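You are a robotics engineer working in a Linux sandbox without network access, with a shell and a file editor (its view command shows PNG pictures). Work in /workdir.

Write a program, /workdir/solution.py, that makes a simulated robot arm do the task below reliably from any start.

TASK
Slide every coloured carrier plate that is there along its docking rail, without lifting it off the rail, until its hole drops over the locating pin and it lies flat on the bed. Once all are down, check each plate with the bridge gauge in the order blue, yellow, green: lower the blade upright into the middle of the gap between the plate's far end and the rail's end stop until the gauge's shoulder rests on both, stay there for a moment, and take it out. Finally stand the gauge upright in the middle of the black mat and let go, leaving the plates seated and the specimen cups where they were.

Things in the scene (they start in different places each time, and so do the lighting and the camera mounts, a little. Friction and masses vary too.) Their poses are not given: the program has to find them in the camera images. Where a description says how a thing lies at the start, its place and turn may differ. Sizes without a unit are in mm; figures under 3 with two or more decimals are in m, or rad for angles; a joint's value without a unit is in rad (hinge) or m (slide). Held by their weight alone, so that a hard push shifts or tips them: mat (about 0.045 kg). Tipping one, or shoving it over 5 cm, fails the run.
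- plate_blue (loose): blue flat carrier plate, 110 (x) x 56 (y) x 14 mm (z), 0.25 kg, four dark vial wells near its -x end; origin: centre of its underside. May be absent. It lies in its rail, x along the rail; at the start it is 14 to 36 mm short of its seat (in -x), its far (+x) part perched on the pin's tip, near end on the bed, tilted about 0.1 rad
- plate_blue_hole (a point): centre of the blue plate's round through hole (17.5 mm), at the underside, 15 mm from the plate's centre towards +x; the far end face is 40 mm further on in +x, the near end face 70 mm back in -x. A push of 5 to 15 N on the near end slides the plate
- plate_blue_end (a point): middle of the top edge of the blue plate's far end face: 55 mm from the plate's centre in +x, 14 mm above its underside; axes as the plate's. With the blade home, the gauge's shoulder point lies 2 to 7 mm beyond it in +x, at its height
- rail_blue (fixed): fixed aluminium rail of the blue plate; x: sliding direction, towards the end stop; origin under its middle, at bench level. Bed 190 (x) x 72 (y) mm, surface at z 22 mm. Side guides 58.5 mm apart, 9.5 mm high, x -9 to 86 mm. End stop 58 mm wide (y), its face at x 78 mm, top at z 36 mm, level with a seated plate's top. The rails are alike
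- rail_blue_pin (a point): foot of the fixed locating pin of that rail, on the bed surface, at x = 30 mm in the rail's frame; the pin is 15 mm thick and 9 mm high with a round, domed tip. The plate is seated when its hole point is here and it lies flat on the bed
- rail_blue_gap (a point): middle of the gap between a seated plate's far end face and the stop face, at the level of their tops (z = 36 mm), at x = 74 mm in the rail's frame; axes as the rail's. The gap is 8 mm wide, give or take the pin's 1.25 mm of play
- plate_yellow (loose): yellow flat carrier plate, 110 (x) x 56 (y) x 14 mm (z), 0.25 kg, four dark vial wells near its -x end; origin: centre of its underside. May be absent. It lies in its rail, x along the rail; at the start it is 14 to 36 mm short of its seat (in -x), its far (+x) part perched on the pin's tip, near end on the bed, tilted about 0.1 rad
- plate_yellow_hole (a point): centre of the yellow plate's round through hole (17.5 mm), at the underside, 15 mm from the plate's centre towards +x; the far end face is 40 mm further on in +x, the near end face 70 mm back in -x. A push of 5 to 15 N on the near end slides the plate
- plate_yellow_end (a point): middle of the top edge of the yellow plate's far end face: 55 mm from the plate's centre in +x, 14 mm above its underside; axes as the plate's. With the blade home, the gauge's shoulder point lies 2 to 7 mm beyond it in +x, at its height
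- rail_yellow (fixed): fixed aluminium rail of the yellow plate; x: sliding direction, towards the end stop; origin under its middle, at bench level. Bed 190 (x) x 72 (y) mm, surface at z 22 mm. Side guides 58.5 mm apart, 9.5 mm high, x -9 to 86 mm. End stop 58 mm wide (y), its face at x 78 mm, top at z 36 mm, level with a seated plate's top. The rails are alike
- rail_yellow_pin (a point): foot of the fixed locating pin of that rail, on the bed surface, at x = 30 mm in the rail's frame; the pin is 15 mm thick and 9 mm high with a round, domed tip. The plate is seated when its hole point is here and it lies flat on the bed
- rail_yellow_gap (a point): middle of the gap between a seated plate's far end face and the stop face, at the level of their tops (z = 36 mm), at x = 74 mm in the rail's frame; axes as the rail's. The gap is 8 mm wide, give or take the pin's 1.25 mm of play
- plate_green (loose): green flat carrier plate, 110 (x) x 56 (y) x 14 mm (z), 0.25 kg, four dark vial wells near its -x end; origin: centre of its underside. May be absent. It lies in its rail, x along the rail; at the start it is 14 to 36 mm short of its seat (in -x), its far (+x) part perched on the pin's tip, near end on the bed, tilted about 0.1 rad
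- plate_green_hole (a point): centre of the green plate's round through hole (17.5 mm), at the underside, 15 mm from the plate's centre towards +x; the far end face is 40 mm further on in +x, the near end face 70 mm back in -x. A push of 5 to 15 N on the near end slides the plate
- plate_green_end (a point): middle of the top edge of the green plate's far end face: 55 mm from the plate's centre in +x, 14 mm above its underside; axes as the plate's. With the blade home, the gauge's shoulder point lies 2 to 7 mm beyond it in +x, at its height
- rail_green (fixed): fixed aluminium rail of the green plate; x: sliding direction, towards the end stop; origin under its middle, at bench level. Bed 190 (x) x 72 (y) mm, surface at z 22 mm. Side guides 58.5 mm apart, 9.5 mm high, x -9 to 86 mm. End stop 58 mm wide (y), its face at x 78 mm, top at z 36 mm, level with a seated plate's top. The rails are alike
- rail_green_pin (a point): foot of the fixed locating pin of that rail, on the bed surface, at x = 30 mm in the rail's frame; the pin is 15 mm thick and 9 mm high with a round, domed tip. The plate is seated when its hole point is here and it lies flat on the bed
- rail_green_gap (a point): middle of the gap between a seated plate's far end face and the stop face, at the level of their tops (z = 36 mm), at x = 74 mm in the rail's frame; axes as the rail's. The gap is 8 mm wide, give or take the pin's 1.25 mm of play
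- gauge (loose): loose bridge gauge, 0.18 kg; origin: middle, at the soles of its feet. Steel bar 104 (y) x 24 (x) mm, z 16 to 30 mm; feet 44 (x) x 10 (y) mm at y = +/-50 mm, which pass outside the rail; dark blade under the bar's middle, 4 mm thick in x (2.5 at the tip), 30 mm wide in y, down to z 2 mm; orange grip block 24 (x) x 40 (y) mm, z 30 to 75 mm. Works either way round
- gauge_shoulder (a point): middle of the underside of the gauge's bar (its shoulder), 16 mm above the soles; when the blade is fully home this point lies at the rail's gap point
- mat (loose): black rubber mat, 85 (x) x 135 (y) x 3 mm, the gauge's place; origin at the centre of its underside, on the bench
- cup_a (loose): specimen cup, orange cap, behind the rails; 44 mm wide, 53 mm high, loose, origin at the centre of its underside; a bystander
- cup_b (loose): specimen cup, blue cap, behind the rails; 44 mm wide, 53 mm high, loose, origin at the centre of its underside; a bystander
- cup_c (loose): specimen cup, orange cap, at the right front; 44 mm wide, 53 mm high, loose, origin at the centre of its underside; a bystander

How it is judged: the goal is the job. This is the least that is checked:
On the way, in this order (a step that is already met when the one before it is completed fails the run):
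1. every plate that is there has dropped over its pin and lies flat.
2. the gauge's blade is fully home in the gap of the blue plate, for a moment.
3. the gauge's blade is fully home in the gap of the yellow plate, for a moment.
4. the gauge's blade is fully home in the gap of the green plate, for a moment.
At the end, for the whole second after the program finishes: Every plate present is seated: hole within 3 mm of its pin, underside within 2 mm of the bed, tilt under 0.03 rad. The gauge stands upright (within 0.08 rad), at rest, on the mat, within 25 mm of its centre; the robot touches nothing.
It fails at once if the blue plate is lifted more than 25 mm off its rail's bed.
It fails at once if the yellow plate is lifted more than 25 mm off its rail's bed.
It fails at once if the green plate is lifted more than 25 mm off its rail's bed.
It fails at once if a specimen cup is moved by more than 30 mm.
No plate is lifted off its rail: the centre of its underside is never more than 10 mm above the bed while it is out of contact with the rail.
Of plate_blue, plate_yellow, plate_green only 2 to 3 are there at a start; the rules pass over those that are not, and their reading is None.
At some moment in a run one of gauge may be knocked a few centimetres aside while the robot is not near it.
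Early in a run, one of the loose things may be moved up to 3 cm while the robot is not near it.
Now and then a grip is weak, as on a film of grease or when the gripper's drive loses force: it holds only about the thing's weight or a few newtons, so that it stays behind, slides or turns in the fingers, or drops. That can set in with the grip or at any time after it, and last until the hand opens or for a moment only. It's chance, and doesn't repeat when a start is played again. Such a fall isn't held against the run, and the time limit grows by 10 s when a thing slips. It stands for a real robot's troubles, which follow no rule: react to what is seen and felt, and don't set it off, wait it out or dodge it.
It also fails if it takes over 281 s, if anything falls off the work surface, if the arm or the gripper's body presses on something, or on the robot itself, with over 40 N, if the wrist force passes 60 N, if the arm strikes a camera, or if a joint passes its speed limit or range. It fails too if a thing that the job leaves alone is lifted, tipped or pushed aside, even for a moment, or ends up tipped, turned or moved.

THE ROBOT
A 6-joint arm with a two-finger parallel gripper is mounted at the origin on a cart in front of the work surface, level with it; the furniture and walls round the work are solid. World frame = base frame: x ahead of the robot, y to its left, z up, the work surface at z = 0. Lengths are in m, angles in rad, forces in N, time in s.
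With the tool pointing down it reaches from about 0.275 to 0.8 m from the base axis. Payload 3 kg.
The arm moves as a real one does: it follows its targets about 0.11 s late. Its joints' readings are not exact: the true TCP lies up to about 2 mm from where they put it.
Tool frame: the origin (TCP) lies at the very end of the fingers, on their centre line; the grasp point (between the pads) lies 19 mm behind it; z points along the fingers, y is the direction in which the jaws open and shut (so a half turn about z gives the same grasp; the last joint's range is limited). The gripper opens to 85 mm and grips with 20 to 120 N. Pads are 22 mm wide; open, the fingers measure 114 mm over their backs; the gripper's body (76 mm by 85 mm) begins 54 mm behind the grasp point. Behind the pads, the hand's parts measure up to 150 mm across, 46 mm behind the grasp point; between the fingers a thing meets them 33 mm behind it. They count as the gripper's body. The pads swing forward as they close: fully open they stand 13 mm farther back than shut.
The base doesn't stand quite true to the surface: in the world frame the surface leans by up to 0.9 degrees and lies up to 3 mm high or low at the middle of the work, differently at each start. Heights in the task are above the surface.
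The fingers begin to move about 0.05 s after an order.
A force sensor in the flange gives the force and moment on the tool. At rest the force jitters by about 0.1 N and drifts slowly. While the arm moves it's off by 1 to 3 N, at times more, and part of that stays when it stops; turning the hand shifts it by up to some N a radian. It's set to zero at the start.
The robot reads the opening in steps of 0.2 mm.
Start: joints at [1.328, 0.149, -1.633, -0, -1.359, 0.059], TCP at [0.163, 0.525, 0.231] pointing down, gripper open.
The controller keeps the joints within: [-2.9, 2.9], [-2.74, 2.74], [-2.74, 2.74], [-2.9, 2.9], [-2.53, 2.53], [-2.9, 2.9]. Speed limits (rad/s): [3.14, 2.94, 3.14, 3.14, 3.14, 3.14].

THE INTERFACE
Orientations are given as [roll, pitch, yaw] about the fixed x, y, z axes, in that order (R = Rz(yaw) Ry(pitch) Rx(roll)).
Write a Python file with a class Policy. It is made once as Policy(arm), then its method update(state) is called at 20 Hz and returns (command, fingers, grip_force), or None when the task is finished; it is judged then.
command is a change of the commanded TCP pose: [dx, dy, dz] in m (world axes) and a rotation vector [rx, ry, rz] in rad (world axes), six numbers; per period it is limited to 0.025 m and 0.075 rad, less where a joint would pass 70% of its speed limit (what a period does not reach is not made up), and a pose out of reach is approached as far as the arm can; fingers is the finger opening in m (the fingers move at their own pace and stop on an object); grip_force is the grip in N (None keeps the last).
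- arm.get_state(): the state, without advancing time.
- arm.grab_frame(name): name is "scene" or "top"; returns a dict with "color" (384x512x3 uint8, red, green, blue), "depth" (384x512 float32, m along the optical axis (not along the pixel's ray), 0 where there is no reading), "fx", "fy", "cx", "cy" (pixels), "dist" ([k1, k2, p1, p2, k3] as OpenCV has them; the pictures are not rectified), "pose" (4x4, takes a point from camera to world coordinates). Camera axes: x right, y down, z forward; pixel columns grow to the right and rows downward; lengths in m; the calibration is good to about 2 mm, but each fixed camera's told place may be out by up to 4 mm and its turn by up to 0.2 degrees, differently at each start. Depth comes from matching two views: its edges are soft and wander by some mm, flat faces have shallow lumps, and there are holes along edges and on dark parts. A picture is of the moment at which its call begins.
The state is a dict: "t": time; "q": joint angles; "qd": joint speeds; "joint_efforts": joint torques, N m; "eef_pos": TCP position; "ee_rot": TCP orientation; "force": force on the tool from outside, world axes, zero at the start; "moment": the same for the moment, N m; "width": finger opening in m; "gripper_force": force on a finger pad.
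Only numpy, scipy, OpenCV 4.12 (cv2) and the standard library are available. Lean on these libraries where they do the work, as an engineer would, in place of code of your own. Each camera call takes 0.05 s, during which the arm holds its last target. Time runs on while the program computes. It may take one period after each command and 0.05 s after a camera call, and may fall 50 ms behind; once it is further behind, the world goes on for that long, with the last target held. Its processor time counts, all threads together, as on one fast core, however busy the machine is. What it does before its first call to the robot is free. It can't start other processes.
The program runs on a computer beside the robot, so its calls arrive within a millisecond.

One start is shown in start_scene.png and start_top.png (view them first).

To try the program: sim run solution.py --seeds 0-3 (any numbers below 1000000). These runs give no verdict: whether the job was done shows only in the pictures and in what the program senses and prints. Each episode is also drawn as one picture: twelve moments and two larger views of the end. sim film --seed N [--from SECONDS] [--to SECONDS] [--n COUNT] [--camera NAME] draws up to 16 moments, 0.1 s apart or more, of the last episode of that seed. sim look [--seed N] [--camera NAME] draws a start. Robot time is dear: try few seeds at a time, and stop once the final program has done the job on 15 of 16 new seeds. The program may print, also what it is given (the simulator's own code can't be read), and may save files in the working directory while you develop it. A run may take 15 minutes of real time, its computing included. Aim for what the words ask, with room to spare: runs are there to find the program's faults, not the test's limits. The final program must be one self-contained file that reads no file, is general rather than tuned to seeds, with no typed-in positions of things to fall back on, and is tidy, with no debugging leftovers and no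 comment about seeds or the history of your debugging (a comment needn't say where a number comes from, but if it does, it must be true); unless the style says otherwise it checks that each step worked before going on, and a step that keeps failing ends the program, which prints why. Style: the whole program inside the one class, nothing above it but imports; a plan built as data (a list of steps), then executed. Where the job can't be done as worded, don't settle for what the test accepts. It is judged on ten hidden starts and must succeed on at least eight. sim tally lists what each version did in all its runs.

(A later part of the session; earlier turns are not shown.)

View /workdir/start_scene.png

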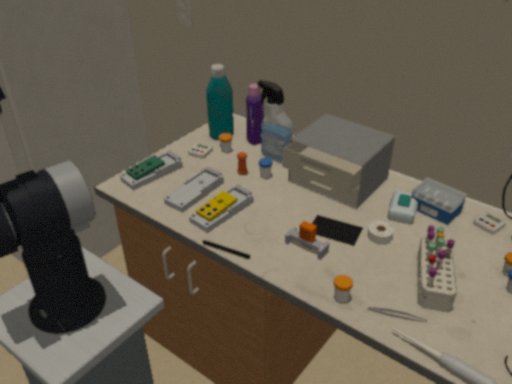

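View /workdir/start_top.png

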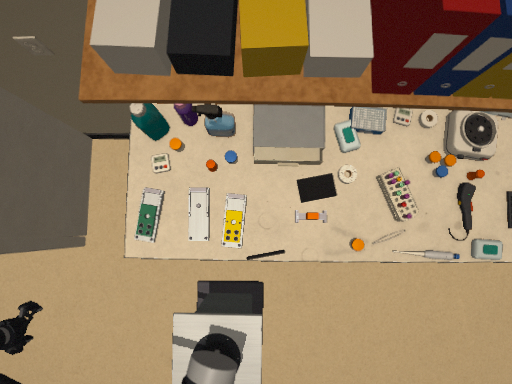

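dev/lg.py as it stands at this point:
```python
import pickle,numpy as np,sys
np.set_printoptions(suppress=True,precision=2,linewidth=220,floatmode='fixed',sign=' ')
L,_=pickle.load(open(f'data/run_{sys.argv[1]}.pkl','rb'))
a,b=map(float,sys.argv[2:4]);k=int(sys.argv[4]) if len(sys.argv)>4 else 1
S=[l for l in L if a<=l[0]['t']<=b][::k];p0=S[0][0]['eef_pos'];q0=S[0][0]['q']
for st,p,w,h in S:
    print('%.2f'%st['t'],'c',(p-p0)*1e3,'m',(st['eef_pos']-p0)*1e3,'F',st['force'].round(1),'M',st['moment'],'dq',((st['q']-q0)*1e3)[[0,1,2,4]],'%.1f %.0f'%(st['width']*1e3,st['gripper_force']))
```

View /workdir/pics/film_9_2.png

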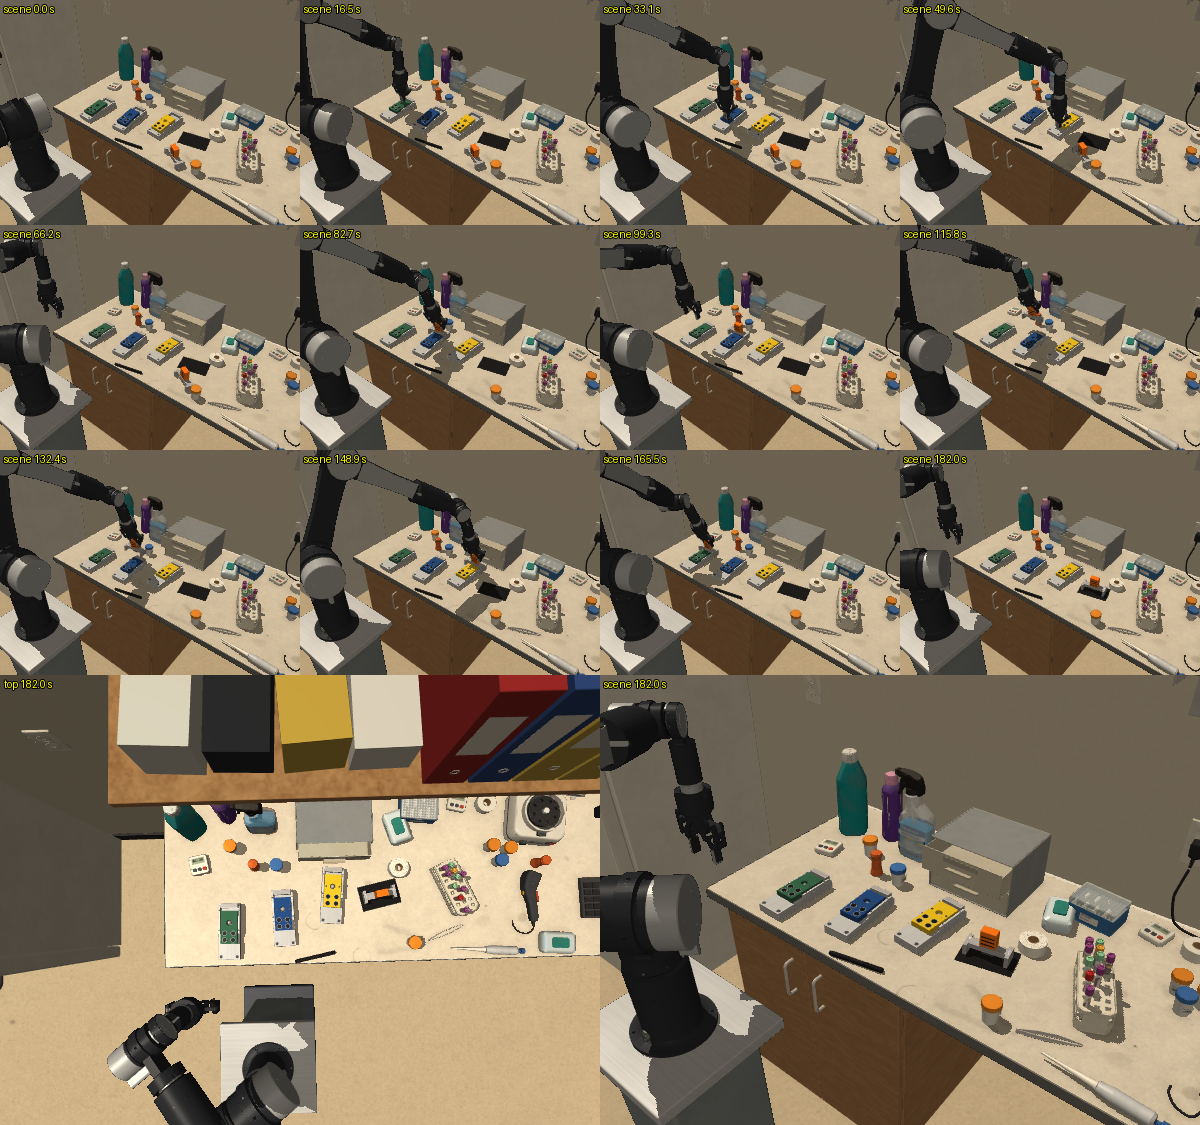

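```bash
cd /workdir; python3 dev/lg.py 46793 110.9 114.1 3; echo; python3 dev/lg.py 46793 136.6 139 3;echo; python3 dev/lg.py 46642 60.6 65.2 3; echo;  python3 dev/lg.py 46642 81.2 86 3; echo;  python3 dev/lg.py 46642 174 179 3; sim tally; sim film --seed 3 --from 178 --to 187 --n 8
```

```text
110.93 c [ 1.72 -2.31 -1.59] m [ 0.00  0.00  0.00] F [-1.50 -0.90 -2.00] M [-0.01  0.34 -0.02] dq [ 0.00  0.00  0.00  0.00] 39.6 28
111.08 c [ 2.71 -2.75 -3.39] m [-0.36  0.27 -3.26] F [-0.60 -1.50 -2.00] M [ 0.01  0.29 -0.01] dq [-0.00  6.17  0.01  3.41] 39.6 28
111.23 c [ 2.72 -2.73 -5.20] m [ 0.13  0.32 -5.38] F [-1.10 -1.20  0.90] M [ 0.04  0.26  0.01] dq [-0.01 11.45  1.15  6.82] 39.6 29
111.38 c [ 2.03 -2.71 -7.00] m [ 2.14  0.02 -5.42] F [-2.10 -0.90  2.20] M [ 0.19  0.17  0.02] dq [-0.25 14.69  3.88 10.69] 39.6 29
111.53 c [ 1.69 -2.54 -5.33] m [ 2.90 -1.41 -5.75] F [-1.70 -1.00  0.90] M [ 0.15  0.19  0.01] dq [-2.63 16.14  4.04 14.60] 39.6 29
111.68 c [ 2.57 -1.17 -2.15] m [ 2.85 -2.00 -5.75] F [-1.00 -0.20  0.20] M [ 0.08  0.22 -0.02] dq [-3.63 16.14  4.04 14.65] 39.6 29
111.83 c [ 2.68 -0.99 -1.73] m [ 1.65 -1.77 -5.96] F [-1.40 -1.60 -1.20] M [-0.03  0.25 -0.02] dq [-3.63 15.59  4.02 10.16] 39.6 29
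111.98 c [ 2.68 -0.99 -1.73] m [ 1.07 -1.59 -4.45] F [-1.30 -1.40 -2.40] M [ 0.00  0.34 -0.00] dq [-3.64 12.09  4.01  5.50] 39.6 28
112.13 c [ 3.25 -0.34 -0.59] m [ 1.92 -2.03 -2.39] F [-1.40 -1.20 -2.10] M [-0.00  0.33 -0.01] dq [-3.64  9.44  5.18  4.03] 39.6 28
112.28 c [ 3.82  0.56 -1.62] m [ 3.13 -2.46 -0.39] F [-1.90 -1.40 -2.20] M [-0.05  0.34 -0.03] dq [-3.54  7.88  7.55  2.14] 39.6 28
112.43 c [ 4.43  0.36 -2.94] m [ 3.69 -0.77 -0.04] F [-1.40 -0.70 -2.00] M [-0.03  0.40 -0.02] dq [-0.18  7.89  8.13  2.13] 39.6 28
112.58 c [ 5.08 -0.68 -3.21] m [ 4.53  0.08  0.63] F [-1.70 -1.20 -2.70] M [ 0.01  0.42 -0.02] dq [ 1.41  7.88  9.39  2.12] 39.6 28
112.73 c [ 5.72 -1.47 -3.21] m [ 5.16  0.02 -0.18] F [-1.80 -1.20 -2.10] M [-0.01  0.40 -0.02] dq [  1.40  11.37  11.76   2.13] 39.6 28
112.88 c [ 6.34 -1.97 -2.98] m [ 5.83 -0.08 -1.77] F [-2.50 -1.10 -1.10] M [-0.02  0.39 -0.03] dq [  1.40  16.26  13.81   3.96] 39.6 28
113.03 c [ 6.94 -2.23 -2.33] m [ 6.60 -0.15 -2.09] F [-2.80 -0.30 -2.00] M [-0.00  0.40 -0.03] dq [  1.40  18.72  15.91   4.19] 39.6 27
113.18 c [ 7.55 -2.30 -2.17] m [ 7.65 -0.23 -1.47] F [-2.60 -1.20 -1.70] M [-0.01  0.42 -0.03] dq [  1.40  19.52  17.99   4.19] 39.6 27
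113.33 c [ 8.14 -2.21 -2.40] m [ 8.41 -0.48 -1.25] F [-2.70 -0.50 -2.20] M [-0.01  0.39 -0.04] dq [  1.10  20.73  19.77   4.19] 39.6 27
113.48 c [ 8.72 -1.56 -2.35] m [ 8.72 -1.28 -1.64] F [-2.30 -0.20 -2.50] M [-0.01  0.41 -0.02] dq [-0.80 22.58 21.20  4.19] 39.6 27
113.63 c [ 9.29 -0.78 -2.16] m [ 9.21 -1.41 -1.65] F [-2.20  0.20 -2.50] M [ 0.04  0.42 -0.01] dq [-0.96 23.71 22.46  4.19] 39.6 26
113.78 c [ 9.66 -0.16 -2.21] m [ 9.78 -1.46 -1.42] F [-2.80 -0.10 -1.40] M [-0.01  0.41 -0.03] dq [-0.96 24.41 23.70  4.19] 39.6 27
113.93 c [ 9.64  0.32 -2.32] m [10.12 -1.49 -1.37] F [-3.00 -0.00  0.10] M [-0.03  0.36 -0.03] dq [-0.97 25.07 24.51  4.21] 39.6 28
114.08 c [ 9.64  0.32  0.83] m [10.12 -1.50 -1.37] F [-2.60 -0.50 -0.30] M [-0.07  0.33 -0.04] dq [-0.97 25.07 24.51  4.21] 39.6 28

136.62 c [-0.82  0.09  3.97] m [ 0.00  0.00  0.00] F [-1.20 -2.30  8.10] M [-0.47 -0.44 -0.08] dq [ 0.00  0.00  0.00  0.00] 39.2 71
136.77 c [-0.82  0.09  3.97] m [-0.00 -0.00 -0.00] F [-1.40 -2.30  7.80] M [-0.47 -0.44 -0.08] dq [-0.01  0.00 -0.00 -0.01] 39.2 71
136.92 c [-0.53  0.06  2.57] m [-0.25  0.07  0.01] F [-0.80 -0.80  5.60] M [-0.24 -0.40 -0.04] dq [ 0.02 -0.24 -0.03 -0.97] 39.2 71
137.07 c [-0.82  0.09  3.97] m [-3.07  0.46  1.19] F [-1.10 -0.20 -2.00] M [-0.00  0.32 -0.01] dq [  0.02  -4.92  -0.18 -13.95] 39.2 70
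137.22 c [-0.82  0.09  3.97] m [-3.25 -0.39  5.13] F [-1.20 -1.30 -2.10] M [-0.05  0.33 -0.02] dq [  0.05 -12.70  -0.17 -20.52] 39.2 70
137.37 c [-0.40 -0.06  2.66] m [-3.12  0.40  6.36] F [-1.50 -1.00 -2.00] M [-0.01  0.35 -0.02] dq [  1.81 -15.09  -0.17 -22.25] 39.2 70
137.52 c [ 0.22 -0.46  2.47] m [-3.10  0.60  6.38] F [-1.70 -1.30 -2.30] M [-0.02  0.35 -0.01] dq [  2.24 -15.11  -0.18 -22.26] 39.2 70
137.67 c [ 0.84 -0.67  2.48] m [-1.46  0.47  7.85] F [-1.30 -1.10 -2.10] M [-0.01  0.33 -0.01] dq [  2.24 -15.11   2.61 -22.26] 39.2 70
137.82 c [ 1.46 -0.60  2.48] m [ 0.58  0.31  9.62] F [-1.00 -0.80 -2.40] M [ 0.01  0.33  0.00] dq [  2.25 -14.95   6.15 -22.25] 39.2 70
137.97 c [ 2.06 -0.46  2.49] m [ 0.91  0.28  8.39] F [-1.60 -1.10 -2.90] M [ 0.00  0.34 -0.02] dq [  2.25 -11.04   8.15 -22.26] 39.2 70
138.12 c [ 2.66 -0.33  2.49] m [ 1.19  0.25  7.31] F [-1.50 -0.60 -2.50] M [ 0.00  0.34 -0.01] dq [  2.24  -7.65   9.86 -22.26] 39.2 70
138.27 c [ 3.25 -0.18  2.49] m [ 1.76  0.19  7.05] F [-2.00  0.10 -1.90] M [ 0.01  0.50  0.01] dq [  2.25  -5.66  11.58 -22.30] 39.2 70
138.42 c [ 1.97 -0.01  2.48] m [ 1.95 -0.10  6.65] F [-5.20 -0.80 -1.70] M [-0.01  1.07  0.05] dq [  2.24  -4.05  12.57 -22.44] 39.2 70
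138.57 c [ 1.11 -0.89  4.09] m [ 1.98 -0.10  6.53] F [-5.20 -0.20 -2.00] M [-0.05  1.17  0.03] dq [  2.23  -3.70  12.76 -22.46] 39.2 70
138.72 c [ 0.64 -1.36  4.96] m [ 2.03 -0.10  6.79] F [-5.90 -0.30 -3.20] M [-0.07  1.40  0.05] dq [  2.23  -4.20  12.73 -22.61] 39.2 70
138.87 c [ 0.64 -1.36  4.96] m [ 2.02 -0.01  9.44] F [-6.60 -0.90 -3.40] M [-0.05  1.36  0.03] dq [  2.23  -9.58  12.54 -26.21] 39.2 70

60.60 c [-0.38 -2.60 -1.81] m [ 0.00  0.00  0.00] F [ 0.60 -1.00 -2.70] M [ 0.05  0.37 -0.01] dq [ 0.00  0.00  0.00  0.00] 39.2 70
60.75 c [-0.85 -2.89 -3.62] m [ 0.28  0.17 -1.62] F [-0.70 -0.90  2.00] M [-0.06  0.26 -0.01] dq [-0.01  2.92  0.02  2.92] 39.2 70
60.90 c [-0.48 -2.15 -0.70] m [ 1.07 -0.19 -1.70] F [-1.80 -1.90  5.70] M [-0.24  0.13 -0.07] dq [-0.02  3.67  0.09  6.29] 39.2 70
61.05 c [ 0.52 -0.23  1.98] m [ 1.07 -0.19 -1.71] F [-1.60 -1.80  5.80] M [-0.24  0.13 -0.06] dq [-0.02  3.67  0.09  6.29] 39.2 70
61.20 c [ 0.63 -0.02  2.28] m [ 1.11 -0.23 -1.67] F [-0.60 -3.80  5.70] M [-0.52 -0.15 -0.10] dq [-0.04  3.66  0.13  6.39] 39.2 70
61.35 c [ 0.63 -0.02  2.28] m [ 1.12 -0.23 -1.66] F [ 0.20 -3.60  5.80] M [-0.56 -0.22 -0.10] dq [-0.03  3.65  0.14  6.41] 39.2 70
61.50 c [ 1.20  0.01  3.79] m [ 1.12 -0.23 -1.65] F [ 0.60 -3.30  6.30] M [-0.56 -0.26 -0.10] dq [-0.03  3.65  0.15  6.40] 39.2 70
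61.65 c [ 1.76 -0.07  3.80] m [ 0.90 -0.09 -1.70] F [ 1.60 -2.90 10.30] M [-0.68 -0.67 -0.06] dq [-0.02  3.59  0.22  5.35] 39.2 70
61.80 c [ 2.32 -0.16  3.81] m [ 0.93 -0.09 -1.65] F [ 0.70 -2.80  6.70] M [-0.55 -0.36 -0.07] dq [-0.04  3.64  0.43  5.04] 39.2 70
61.95 c [ 2.88 -0.39  3.81] m [ 0.64  0.18 -1.57] F [ 1.20 -2.10  3.40] M [-0.31 -0.09 -0.05] dq [-0.02  3.69  1.25  2.22] 39.2 70
62.10 c [ 3.43 -0.74  3.82] m [ 0.09  0.28 -0.99] F [-0.20 -2.30 -2.40] M [ 0.03  0.39 -0.03] dq [-0.00  3.76  3.82 -4.68] 39.2 70
62.25 c [ 4.09 -0.44  3.83] m [ 1.86 -0.73  1.16] F [ 0.30 -2.00 -2.20] M [ 0.02  0.37 -0.03] dq [ 0.22  3.76  8.09 -6.28] 39.2 70
62.40 c [ 2.98 -0.27  3.73] m [ 3.05  0.07  2.25] F [-2.30 -1.90 -2.60] M [ 0.04  0.79 -0.01] dq [ 2.41  3.77 10.49 -8.30] 39.2 70
62.55 c [ 1.95 -1.18  3.44] m [ 3.35  0.17  3.44] F [-7.20 -1.20 -3.30] M [ 0.25  1.89  0.07] dq [ 2.79  2.00 10.68 -9.18] 39.2 70
62.70 c [ 1.39 -1.68  3.29] m [ 3.45  0.19  4.88] F [-9.00 -0.70 -3.20] M [ 0.32  2.28  0.09] dq [  2.78  -0.44  10.65 -10.62] 39.2 70
62.85 c [ 1.39 -1.68  3.29] m [ 3.48  0.18  5.10] F [-9.40 -0.30 -3.50] M [ 0.39  2.34  0.11] dq [  2.78  -0.80  10.64 -10.76] 39.2 71
63.00 c [ 0.19 -2.74  2.77] m [ 3.49  0.19  5.10] F [-9.80 -0.10 -3.50] M [ 0.43  2.31  0.11] dq [  2.79  -0.80  10.64 -10.76] 39.2 71
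63.15 c [-0.09 -3.17  1.99] m [ 3.50  0.20  5.11] F [-9.60  1.10 -2.30] M [ 0.60  2.21  0.15] dq [  2.81  -0.81  10.65 -10.76] 39.2 71
63.30 c [-0.08 -3.17  1.23] m [ 3.51  0.20  5.12] F [-9.20  0.60 -2.10] M [ 0.62  2.19  0.12] dq [  2.81  -0.82  10.65 -10.75] 39.2 71
63.45 c [-0.07 -3.17  0.46] m [ 3.51  0.20  5.12] F [-9.10  0.90 -1.90] M [ 0.63  2.18  0.12] dq [  2.82  -0.82  10.66 -10.75] 39.2 71
63.60 c [-0.06 -3.17 -0.29] m [ 3.51  0.20  5.12] F [-9.10  1.20 -2.10] M [ 0.62  2.17  0.11] dq [  2.82  -0.82  10.66 -10.75] 39.2 71
63.75 c [-0.04 -3.17 -1.05] m [ 3.51  0.20  5.12] F [-9.30  0.80 -2.30] M [ 0.62  2.17  0.09] dq [  2.81  -0.81  10.66 -10.74] 39.2 71
63.90 c [-0.03 -3.17 -1.80] m [ 3.41  0.21  4.95] F [-7.80  0.30 -1.40] M [ 0.45  1.82  0.05] dq [  2.81  -0.84  10.19 -10.17] 39.2 71
64.05 c [-0.02 -3.17 -2.56] m [ 3.42  0.15  4.82] F [-8.50 -0.40 -1.80] M [ 0.39  1.93  0.02] dq [ 2.79 -0.84  9.76 -9.24] 39.2 71
64.20 c [-0.01 -3.16 -3.31] m [ 3.45  0.10  4.72] F [-8.80  0.10 -1.10] M [ 0.43  2.08  0.02] dq [ 2.79 -0.84  9.37 -8.33] 39.2 71
64.35 c [ 0.00 -3.16 -4.06] m [ 3.47  0.05  4.60] F [-9.10  0.20 -0.90] M [ 0.47  2.22  0.03] dq [ 2.79 -0.83  8.97 -7.42] 39.2 71
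64.50 c [ 0.01 -3.16 -4.81] m [ 3.49 -0.01  4.50] F [-10.20   0.40  -0.80] M [ 0.51  2.38  0.03] dq [ 2.78 -0.83  8.59 -6.52] 39.2 71
64.65 c [ 0.02 -3.16 -5.56] m [ 3.52 -0.06  4.39] F [-11.30   0.60  -0.40] M [ 0.54  2.53  0.03] dq [ 2.78 -0.83  8.20 -5.61] 39.2 71
64.80 c [ 0.03 -3.16 -5.81] m [ 3.50 -0.14  3.39] F [-11.40  -0.60  -0.40] M [ 0.37  2.50 -0.03] dq [ 2.76  0.81  8.02 -4.03] 39.2 71
64.95 c [ 0.03 -3.16 -5.81] m [ 3.49 -0.16  3.00] F [-11.00  -0.50   0.00] M [ 0.38  2.48 -0.02] dq [ 2.76  1.45  7.97 -3.43] 39.2 71
65.10 c [ 0.03 -3.16 -5.81] m [ 3.49 -0.17  3.00] F [-11.20  -0.40   0.00] M [ 0.38  2.49 -0.02] dq [ 2.76  1.45  7.97 -3.43] 39.2 71

81.20 c [ 2.79 -3.16  0.30] m [ 0.00  0.00  0.00] F [ 2.50 -2.40 -1.50] M [-0.06 -0.33 -0.02] dq [ 0.00  0.00  0.00  0.00] 39.2 71
81.35 c [ 2.22 -2.41  0.89] m [ 1.92 -0.78 -0.15] F [-1.40 -0.70  8.40] M [ 0.18 -0.14  0.02] dq [-0.03  3.96  4.31  1.60] 39.2 72
81.50 c [ 0.73 -0.49  3.54] m [ 2.24 -0.93 -0.14] F [-1.40 -0.90  8.90] M [ 0.23 -0.14  0.02] dq [-0.02  4.34  4.60  2.53] 39.2 72
81.65 c [ 0.57 -0.27  3.83] m [ 2.30 -0.95  0.25] F [-0.50 -1.30 -2.00] M [ 0.04  0.35 -0.02] dq [-0.02  3.64  4.47  2.43] 39.2 71
81.80 c [ 0.57 -0.27  3.83] m [ 1.74 -0.72  1.84] F [-0.10 -1.40 -2.40] M [ 0.04  0.37 -0.02] dq [-0.03 -1.07  1.61  2.42] 39.2 71
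81.95 c [ 1.16 -0.29  4.50] m [ 1.16 -0.34  3.51] F [-0.40 -1.70 -2.10] M [ 0.04  0.37 -0.02] dq [-0.02 -5.04  0.50 -0.70] 39.2 71
82.10 c [ 1.74 -0.49  4.10] m [ 0.94 -0.16  4.19] F [-0.40 -2.20 -2.30] M [ 0.03  0.37 -0.03] dq [-0.02 -6.41  0.49 -2.65] 39.2 71
82.25 c [ 2.29 -0.98  3.76] m [ 1.04  0.31  4.19] F [-0.10 -2.40 -2.40] M [ 0.03  0.37 -0.02] dq [ 1.37 -6.42  0.49 -3.04] 39.2 71
82.40 c [ 2.82 -1.51  3.52] m [ 0.99  0.37  4.16] F [-0.20 -2.20 -2.20] M [ 0.05  0.36 -0.02] dq [ 1.46 -6.41  0.49 -3.26] 39.2 71
82.55 c [ 3.38 -1.85  3.05] m [ 1.82  0.04  5.05] F [-0.30 -2.30 -2.50] M [ 0.03  0.38 -0.02] dq [ 1.46 -6.41  2.23 -3.65] 39.2 71
82.70 c [ 4.03 -1.70  2.38] m [ 3.74 -0.73  5.52] F [-0.80 -1.90 -2.30] M [ 0.03  0.36 -0.02] dq [ 1.46 -3.20  7.06 -3.64] 39.2 71
82.85 c [ 4.65 -1.55  2.91] m [ 3.73 -0.72  3.21] F [ 0.10 -2.10 -2.20] M [ 0.05  0.37 -0.02] dq [ 1.46  1.80  8.95 -3.65] 39.2 71
83.00 c [ 5.28 -1.30  3.75] m [ 4.50 -1.21  3.43] F [-0.30 -0.90 -2.40] M [ 0.05  0.38 -0.01] dq [ 1.46  3.16 11.02 -3.65] 39.2 71
83.15 c [ 5.04 -1.16  3.89] m [ 5.06 -1.70  4.20] F [-1.30 -1.50 -2.70] M [ 0.05  0.53 -0.04] dq [ 1.45  3.16 12.56 -4.36] 39.2 71
83.30 c [ 3.82 -1.91  4.76] m [ 5.06 -1.71  4.23] F [-0.80 -1.20 -2.80] M [ 0.04  0.50 -0.03] dq [ 1.45  3.16 12.64 -4.49] 39.2 71
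83.45 c [ 3.66 -2.01  4.87] m [ 4.59 -1.43  4.02] F [ 0.10 -1.50 -2.80] M [ 0.04  0.36 -0.02] dq [ 1.46  3.16 12.65 -6.35] 39.2 71
83.60 c [ 3.66 -2.01  4.87] m [ 4.53 -1.39  4.00] F [-0.00 -1.40 -2.70] M [ 0.03  0.37 -0.02] dq [ 1.46  3.15 12.65 -6.60] 39.2 71
83.75 c [ 2.98 -2.50  4.11] m [ 4.53 -1.39  4.00] F [ 0.20 -1.60 -2.60] M [ 0.03  0.38 -0.03] dq [ 1.46  3.15 12.65 -6.59] 39.2 71
83.90 c [ 2.33 -2.81  3.35] m [ 4.86 -1.52  5.07] F [-0.40 -1.90 -2.60] M [ 0.03  0.38 -0.01] dq [ 1.46  1.54 12.65 -6.59] 39.2 71
84.05 c [ 2.33 -3.17  2.60] m [ 3.70 -1.06  4.63] F [ 0.80 -1.80 -2.40] M [ 0.03  0.36 -0.03] dq [ 1.46 -0.04  9.87 -6.59] 39.2 71
84.20 c [ 3.35 -3.50  1.86] m [ 2.77 -0.76  3.72] F [ 0.30 -0.50 -2.00] M [ 0.07  0.34  0.00] dq [ 0.65 -0.08  8.21 -6.60] 39.2 71
84.35 c [ 4.35 -3.33  1.13] m [ 2.68 -2.01  3.87] F [ 0.70 -1.10 -1.90] M [ 0.03  0.35 -0.01] dq [-1.32 -0.08  8.21 -5.24] 39.2 71
84.50 c [ 4.63 -2.61  0.39] m [ 3.19 -2.49  3.56] F [ 0.40 -1.50 -1.50] M [ 0.03  0.34 -0.02] dq [-1.55  0.89  8.22 -2.30] 39.2 71
84.65 c [ 5.05 -2.08 -0.36] m [ 2.79 -2.43  0.76] F [-0.00 -1.30 -1.50] M [ 0.03  0.37 -0.02] dq [-1.55  5.47  8.21 -0.13] 39.2 71
84.80 c [ 5.25 -1.75 -0.85] m [ 3.66 -2.89 -0.09] F [-0.70 -1.30  1.50] M [ 0.16  0.22  0.01] dq [-1.55  8.54  9.97  2.07] 39.2 71
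84.95 c [ 5.25 -1.75 -0.85] m [ 4.51 -3.29 -0.08] F [-0.90 -1.20  2.90] M [ 0.15  0.17  0.01] dq [-1.56 10.06 11.64  3.16] 39.2 71
85.10 c [ 5.25 -1.75 -0.85] m [ 4.63 -3.34 -0.08] F [-1.10 -1.30  3.90] M [ 0.14  0.16  0.01] dq [-1.56 10.32 11.96  3.18] 39.2 71
85.25 c [ 5.25 -1.75 -0.85] m [ 4.69 -3.37 -0.08] F [-1.30 -1.30  4.10] M [ 0.17  0.14  0.00] dq [-1.56 10.46 12.12  3.19] 39.2 71
85.40 c [ 5.25 -1.75 -0.85] m [ 4.87 -3.09 -0.08] F [-1.40 -2.20  3.60] M [-0.06  0.08 -0.08] dq [-1.07 10.56 12.25  3.22] 39.2 71
85.55 c [ 5.25 -1.75 -0.85] m [ 5.14 -2.38 -0.08] F [-5.30 -3.50  7.30] M [-0.21  0.72 -0.23] dq [  0.08  10.57  12.28   3.11] 39.2 72
85.70 c [ 5.25 -1.75 -0.85] m [ 5.15 -2.37 -0.08] F [-5.60 -3.50  7.50] M [-0.20  0.73 -0.24] dq [  0.11  10.57  12.28   3.11] 39.2 72
85.92 c [ 5.24 -1.76 -0.42] m [ 5.15 -2.37 -0.08] F [-5.60 -3.30  7.30] M [-0.21  0.73 -0.24] dq [  0.10  10.57  12.28   3.11] 39.2 72

174.03 c [ 2.59  0.49  0.87] m [ 0.00  0.00  0.00] F [ 0.30 -1.60 -2.10] M [-0.04  0.36 -0.02] dq [ 0.00  0.00  0.00  0.00] 39.2 70
174.18 c [ 1.72  0.33  0.95] m [ 1.50  0.33 -0.46] F [-0.50 -1.70  4.20] M [-0.10  0.12 -0.03] dq [-0.00  2.75  1.54  4.19] 39.2 70
174.32 c [ 0.08  0.02  3.52] m [ 2.02  0.45 -0.43] F [ 0.20 -1.70  0.80] M [-0.12  0.21 -0.02] dq [-0.01  3.33  2.01  5.46] 39.2 70
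174.47 c [ 0.08  0.02  3.52] m [ 2.40  0.55  0.81] F [-0.10 -1.30 -1.90] M [-0.04  0.36 -0.02] dq [-0.00  1.44  1.97  5.43] 39.2 70
174.62 c [ 0.29 -0.06  3.50] m [ 2.70  0.55  3.64] F [ 1.00 -0.90 -1.90] M [-0.04  0.32 -0.01] dq [-0.00 -3.30  1.89  2.99] 39.2 70
174.78 c [ 0.89 -0.08  3.42] m [ 1.42  0.19  3.50] F [ 0.50 -1.40 -2.40] M [-0.04  0.37 -0.01] dq [ 0.00 -5.16 -0.33  1.41] 39.2 70
174.93 c [ 1.48  0.02  3.58] m [ 1.11  0.08  3.35] F [ 1.10 -1.10 -2.70] M [-0.05  0.37 -0.01] dq [ 0.00 -5.17 -0.40  0.42] 39.2 70
175.07 c [ 2.07  0.17  3.80] m [ 0.80 -0.03  3.22] F [ 1.00 -1.40 -2.40] M [-0.04  0.36 -0.02] dq [-0.00 -5.17 -0.40 -0.66] 39.2 70
175.22 c [ 2.65  0.36  4.05] m [ 0.52 -0.13  3.10] F [ 0.20 -1.00 -2.70] M [-0.04  0.37 -0.01] dq [-0.00 -5.17 -0.40 -1.68] 39.2 70
175.38 c [ 3.23  0.56  4.28] m [ 0.45 -0.18  3.20] F [ 0.20 -1.50 -2.60] M [-0.05  0.39 -0.02] dq [-0.00 -5.17  0.03 -2.79] 39.2 70
175.53 c [ 3.86  0.52  2.98] m [ 3.00  0.43  5.75] F [-0.30 -0.70 -1.90] M [-0.03  0.37 -0.01] dq [ 0.00 -5.17  4.87 -3.35] 39.2 70
175.68 c [ 4.50  0.31  2.09] m [ 3.64  0.59  4.40] F [ 1.10 -1.90 -2.10] M [-0.05  0.36 -0.02] dq [-0.00 -0.91  7.66 -3.35] 39.2 70
175.82 c [ 5.09  0.14  3.50] m [ 3.31  0.74  1.77] F [ 0.50 -2.90 -2.30] M [-0.05  0.38 -0.02] dq [-0.00  4.14  9.20 -3.36] 39.2 70
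175.97 c [ 5.72 -0.33  4.51] m [ 4.63  1.29  2.85] F [-0.00 -0.90 -1.90] M [-0.04  0.38 -0.01] dq [ 0.00  4.61 11.92 -3.36] 39.2 70
176.12 c [ 4.47 -0.12  4.52] m [ 4.74  1.50  3.08] F [-2.00 -1.80 -1.80] M [-0.11  0.78  0.00] dq [ 0.00  4.61 12.62 -4.04] 39.2 70
176.28 c [ 3.53  0.38  4.57] m [ 4.73  1.50  3.08] F [-2.00 -1.70 -2.20] M [-0.12  0.77  0.01] dq [ 0.00  4.61 12.61 -4.05] 39.2 70
176.43 c [ 3.53  0.38  4.57] m [ 4.74  1.50  3.08] F [-2.10 -1.80 -1.90] M [-0.12  0.77 -0.00] dq [-0.00  4.61 12.62 -4.05] 39.2 70
176.57 c [ 3.16  0.05  4.32] m [ 4.78  1.49  3.93] F [-3.20 -1.40 -3.00] M [-0.12  1.15  0.05] dq [ 0.01  3.15 12.57 -4.90] 39.2 70
176.72 c [ 2.62 -0.23  3.56] m [ 3.97  0.29  4.51] F [ 0.20 -1.20 -1.60] M [-0.04  0.36 -0.01] dq [-1.43 -0.10  9.62 -5.01] 39.2 70
176.88 c [ 3.50  0.63  2.82] m [ 2.36 -0.63  3.44] F [ 0.10 -0.40 -1.90] M [-0.05  0.37 -0.01] dq [-2.18 -1.32  6.12 -5.02] 39.2 70
177.03 c [ 4.52  1.39  2.09] m [ 2.35 -0.63  3.41] F [-0.30 -1.00 -2.50] M [-0.05  0.39 -0.01] dq [-2.18 -1.33  6.04 -4.90] 39.2 70
177.18 c [ 4.70  1.74  1.34] m [ 3.23 -0.31  3.74] F [ 0.80 -1.30 -1.30] M [-0.05  0.31 -0.03] dq [-2.17 -1.22  6.07 -1.70] 39.2 70
177.32 c [ 4.82  1.89  0.59] m [ 2.96 -0.77  1.16] F [ 0.10 -1.10 -2.00] M [-0.05  0.35 -0.00] dq [-2.18  3.13  6.05  0.02] 39.2 70
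177.47 c [ 4.79  1.89 -0.16] m [ 3.69 -0.67 -0.34] F [ 0.50 -2.10 -2.40] M [-0.05  0.37 -0.03] dq [-2.18  7.35  8.07  1.67] 39.2 70
177.62 c [ 3.69  1.89 -0.92] m [ 4.80 -0.48 -0.38] F [-2.70 -1.80  0.70] M [-0.07  0.57  0.03] dq [-2.16  9.11  9.68  3.55] 39.2 70
177.78 c [ 2.71  1.63 -1.69] m [ 4.80  0.61 -0.34] F [-3.80 -2.20 -2.40] M [-0.21  1.03 -0.01] dq [-0.48  9.16  9.61  4.25] 39.2 70
177.93 c [ 2.19  0.89 -2.20] m [ 4.83  1.54 -0.36] F [-6.90 -2.60  3.20] M [-0.30  1.27  0.01] dq [ 0.86  9.08  9.08  5.82] 39.2 71
178.07 c [ 2.19  0.89 -2.20] m [ 4.96  1.56 -0.39] F [-12.60  -2.70  15.20] M [-0.21  1.56  0.07] dq [ 0.88  8.96  8.55  7.15] 39.4 72
178.22 c [ 2.19  0.89 -2.20] m [ 4.96  1.56 -0.39] F [-12.80  -2.70  15.20] M [-0.21  1.57  0.07] dq [ 0.88  8.96  8.54  7.15] 39.4 72
178.38 c [ 2.19  0.89 -2.20] m [ 4.96  1.56 -0.39] F [-12.60  -2.50  15.40] M [-0.21  1.56  0.07] dq [ 0.89  8.96  8.55  7.16] 39.4 72
178.53 c [ 2.19  0.89 -2.20] m [ 4.96  1.56 -0.39] F [-12.60  -2.60  15.40] M [-0.21  1.58  0.07] dq [ 0.89  8.96  8.55  7.16] 39.4 72
178.68 c [ 2.19  0.89 -2.20] m [ 4.96  1.56 -0.39] F [-12.80  -2.90  15.30] M [-0.21  1.56  0.06] dq [ 0.89  8.96  8.54  7.15] 39.4 72
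178.82 c [ 2.19  0.89 -2.20] m [ 4.96  1.56 -0.39] F [-12.50  -2.60  15.40] M [-0.20  1.57  0.08] dq [ 0.89  8.96  8.55  7.16] 39.4 72
version 1, dev/cap.py: 6 runs, on seeds 0-5; peak wrist force 0 N, highest fall 0 mm, largest shift of a thing to be left alone 0 mm
version 2, dev/exp1.py: 1 runs, on seeds 2; peak wrist force 38 N, highest fall 1 mm, largest shift of a thing to be left alone 0 mm
version 3, dev/run.py: 2 runs, on seeds 2-3; peak wrist force 40 N, highest fall 2 mm, largest shift of a thing to be left alone 0 mm
The program as it stands hasn't run.
picture: /workdir/pics/part_0_3.png
```

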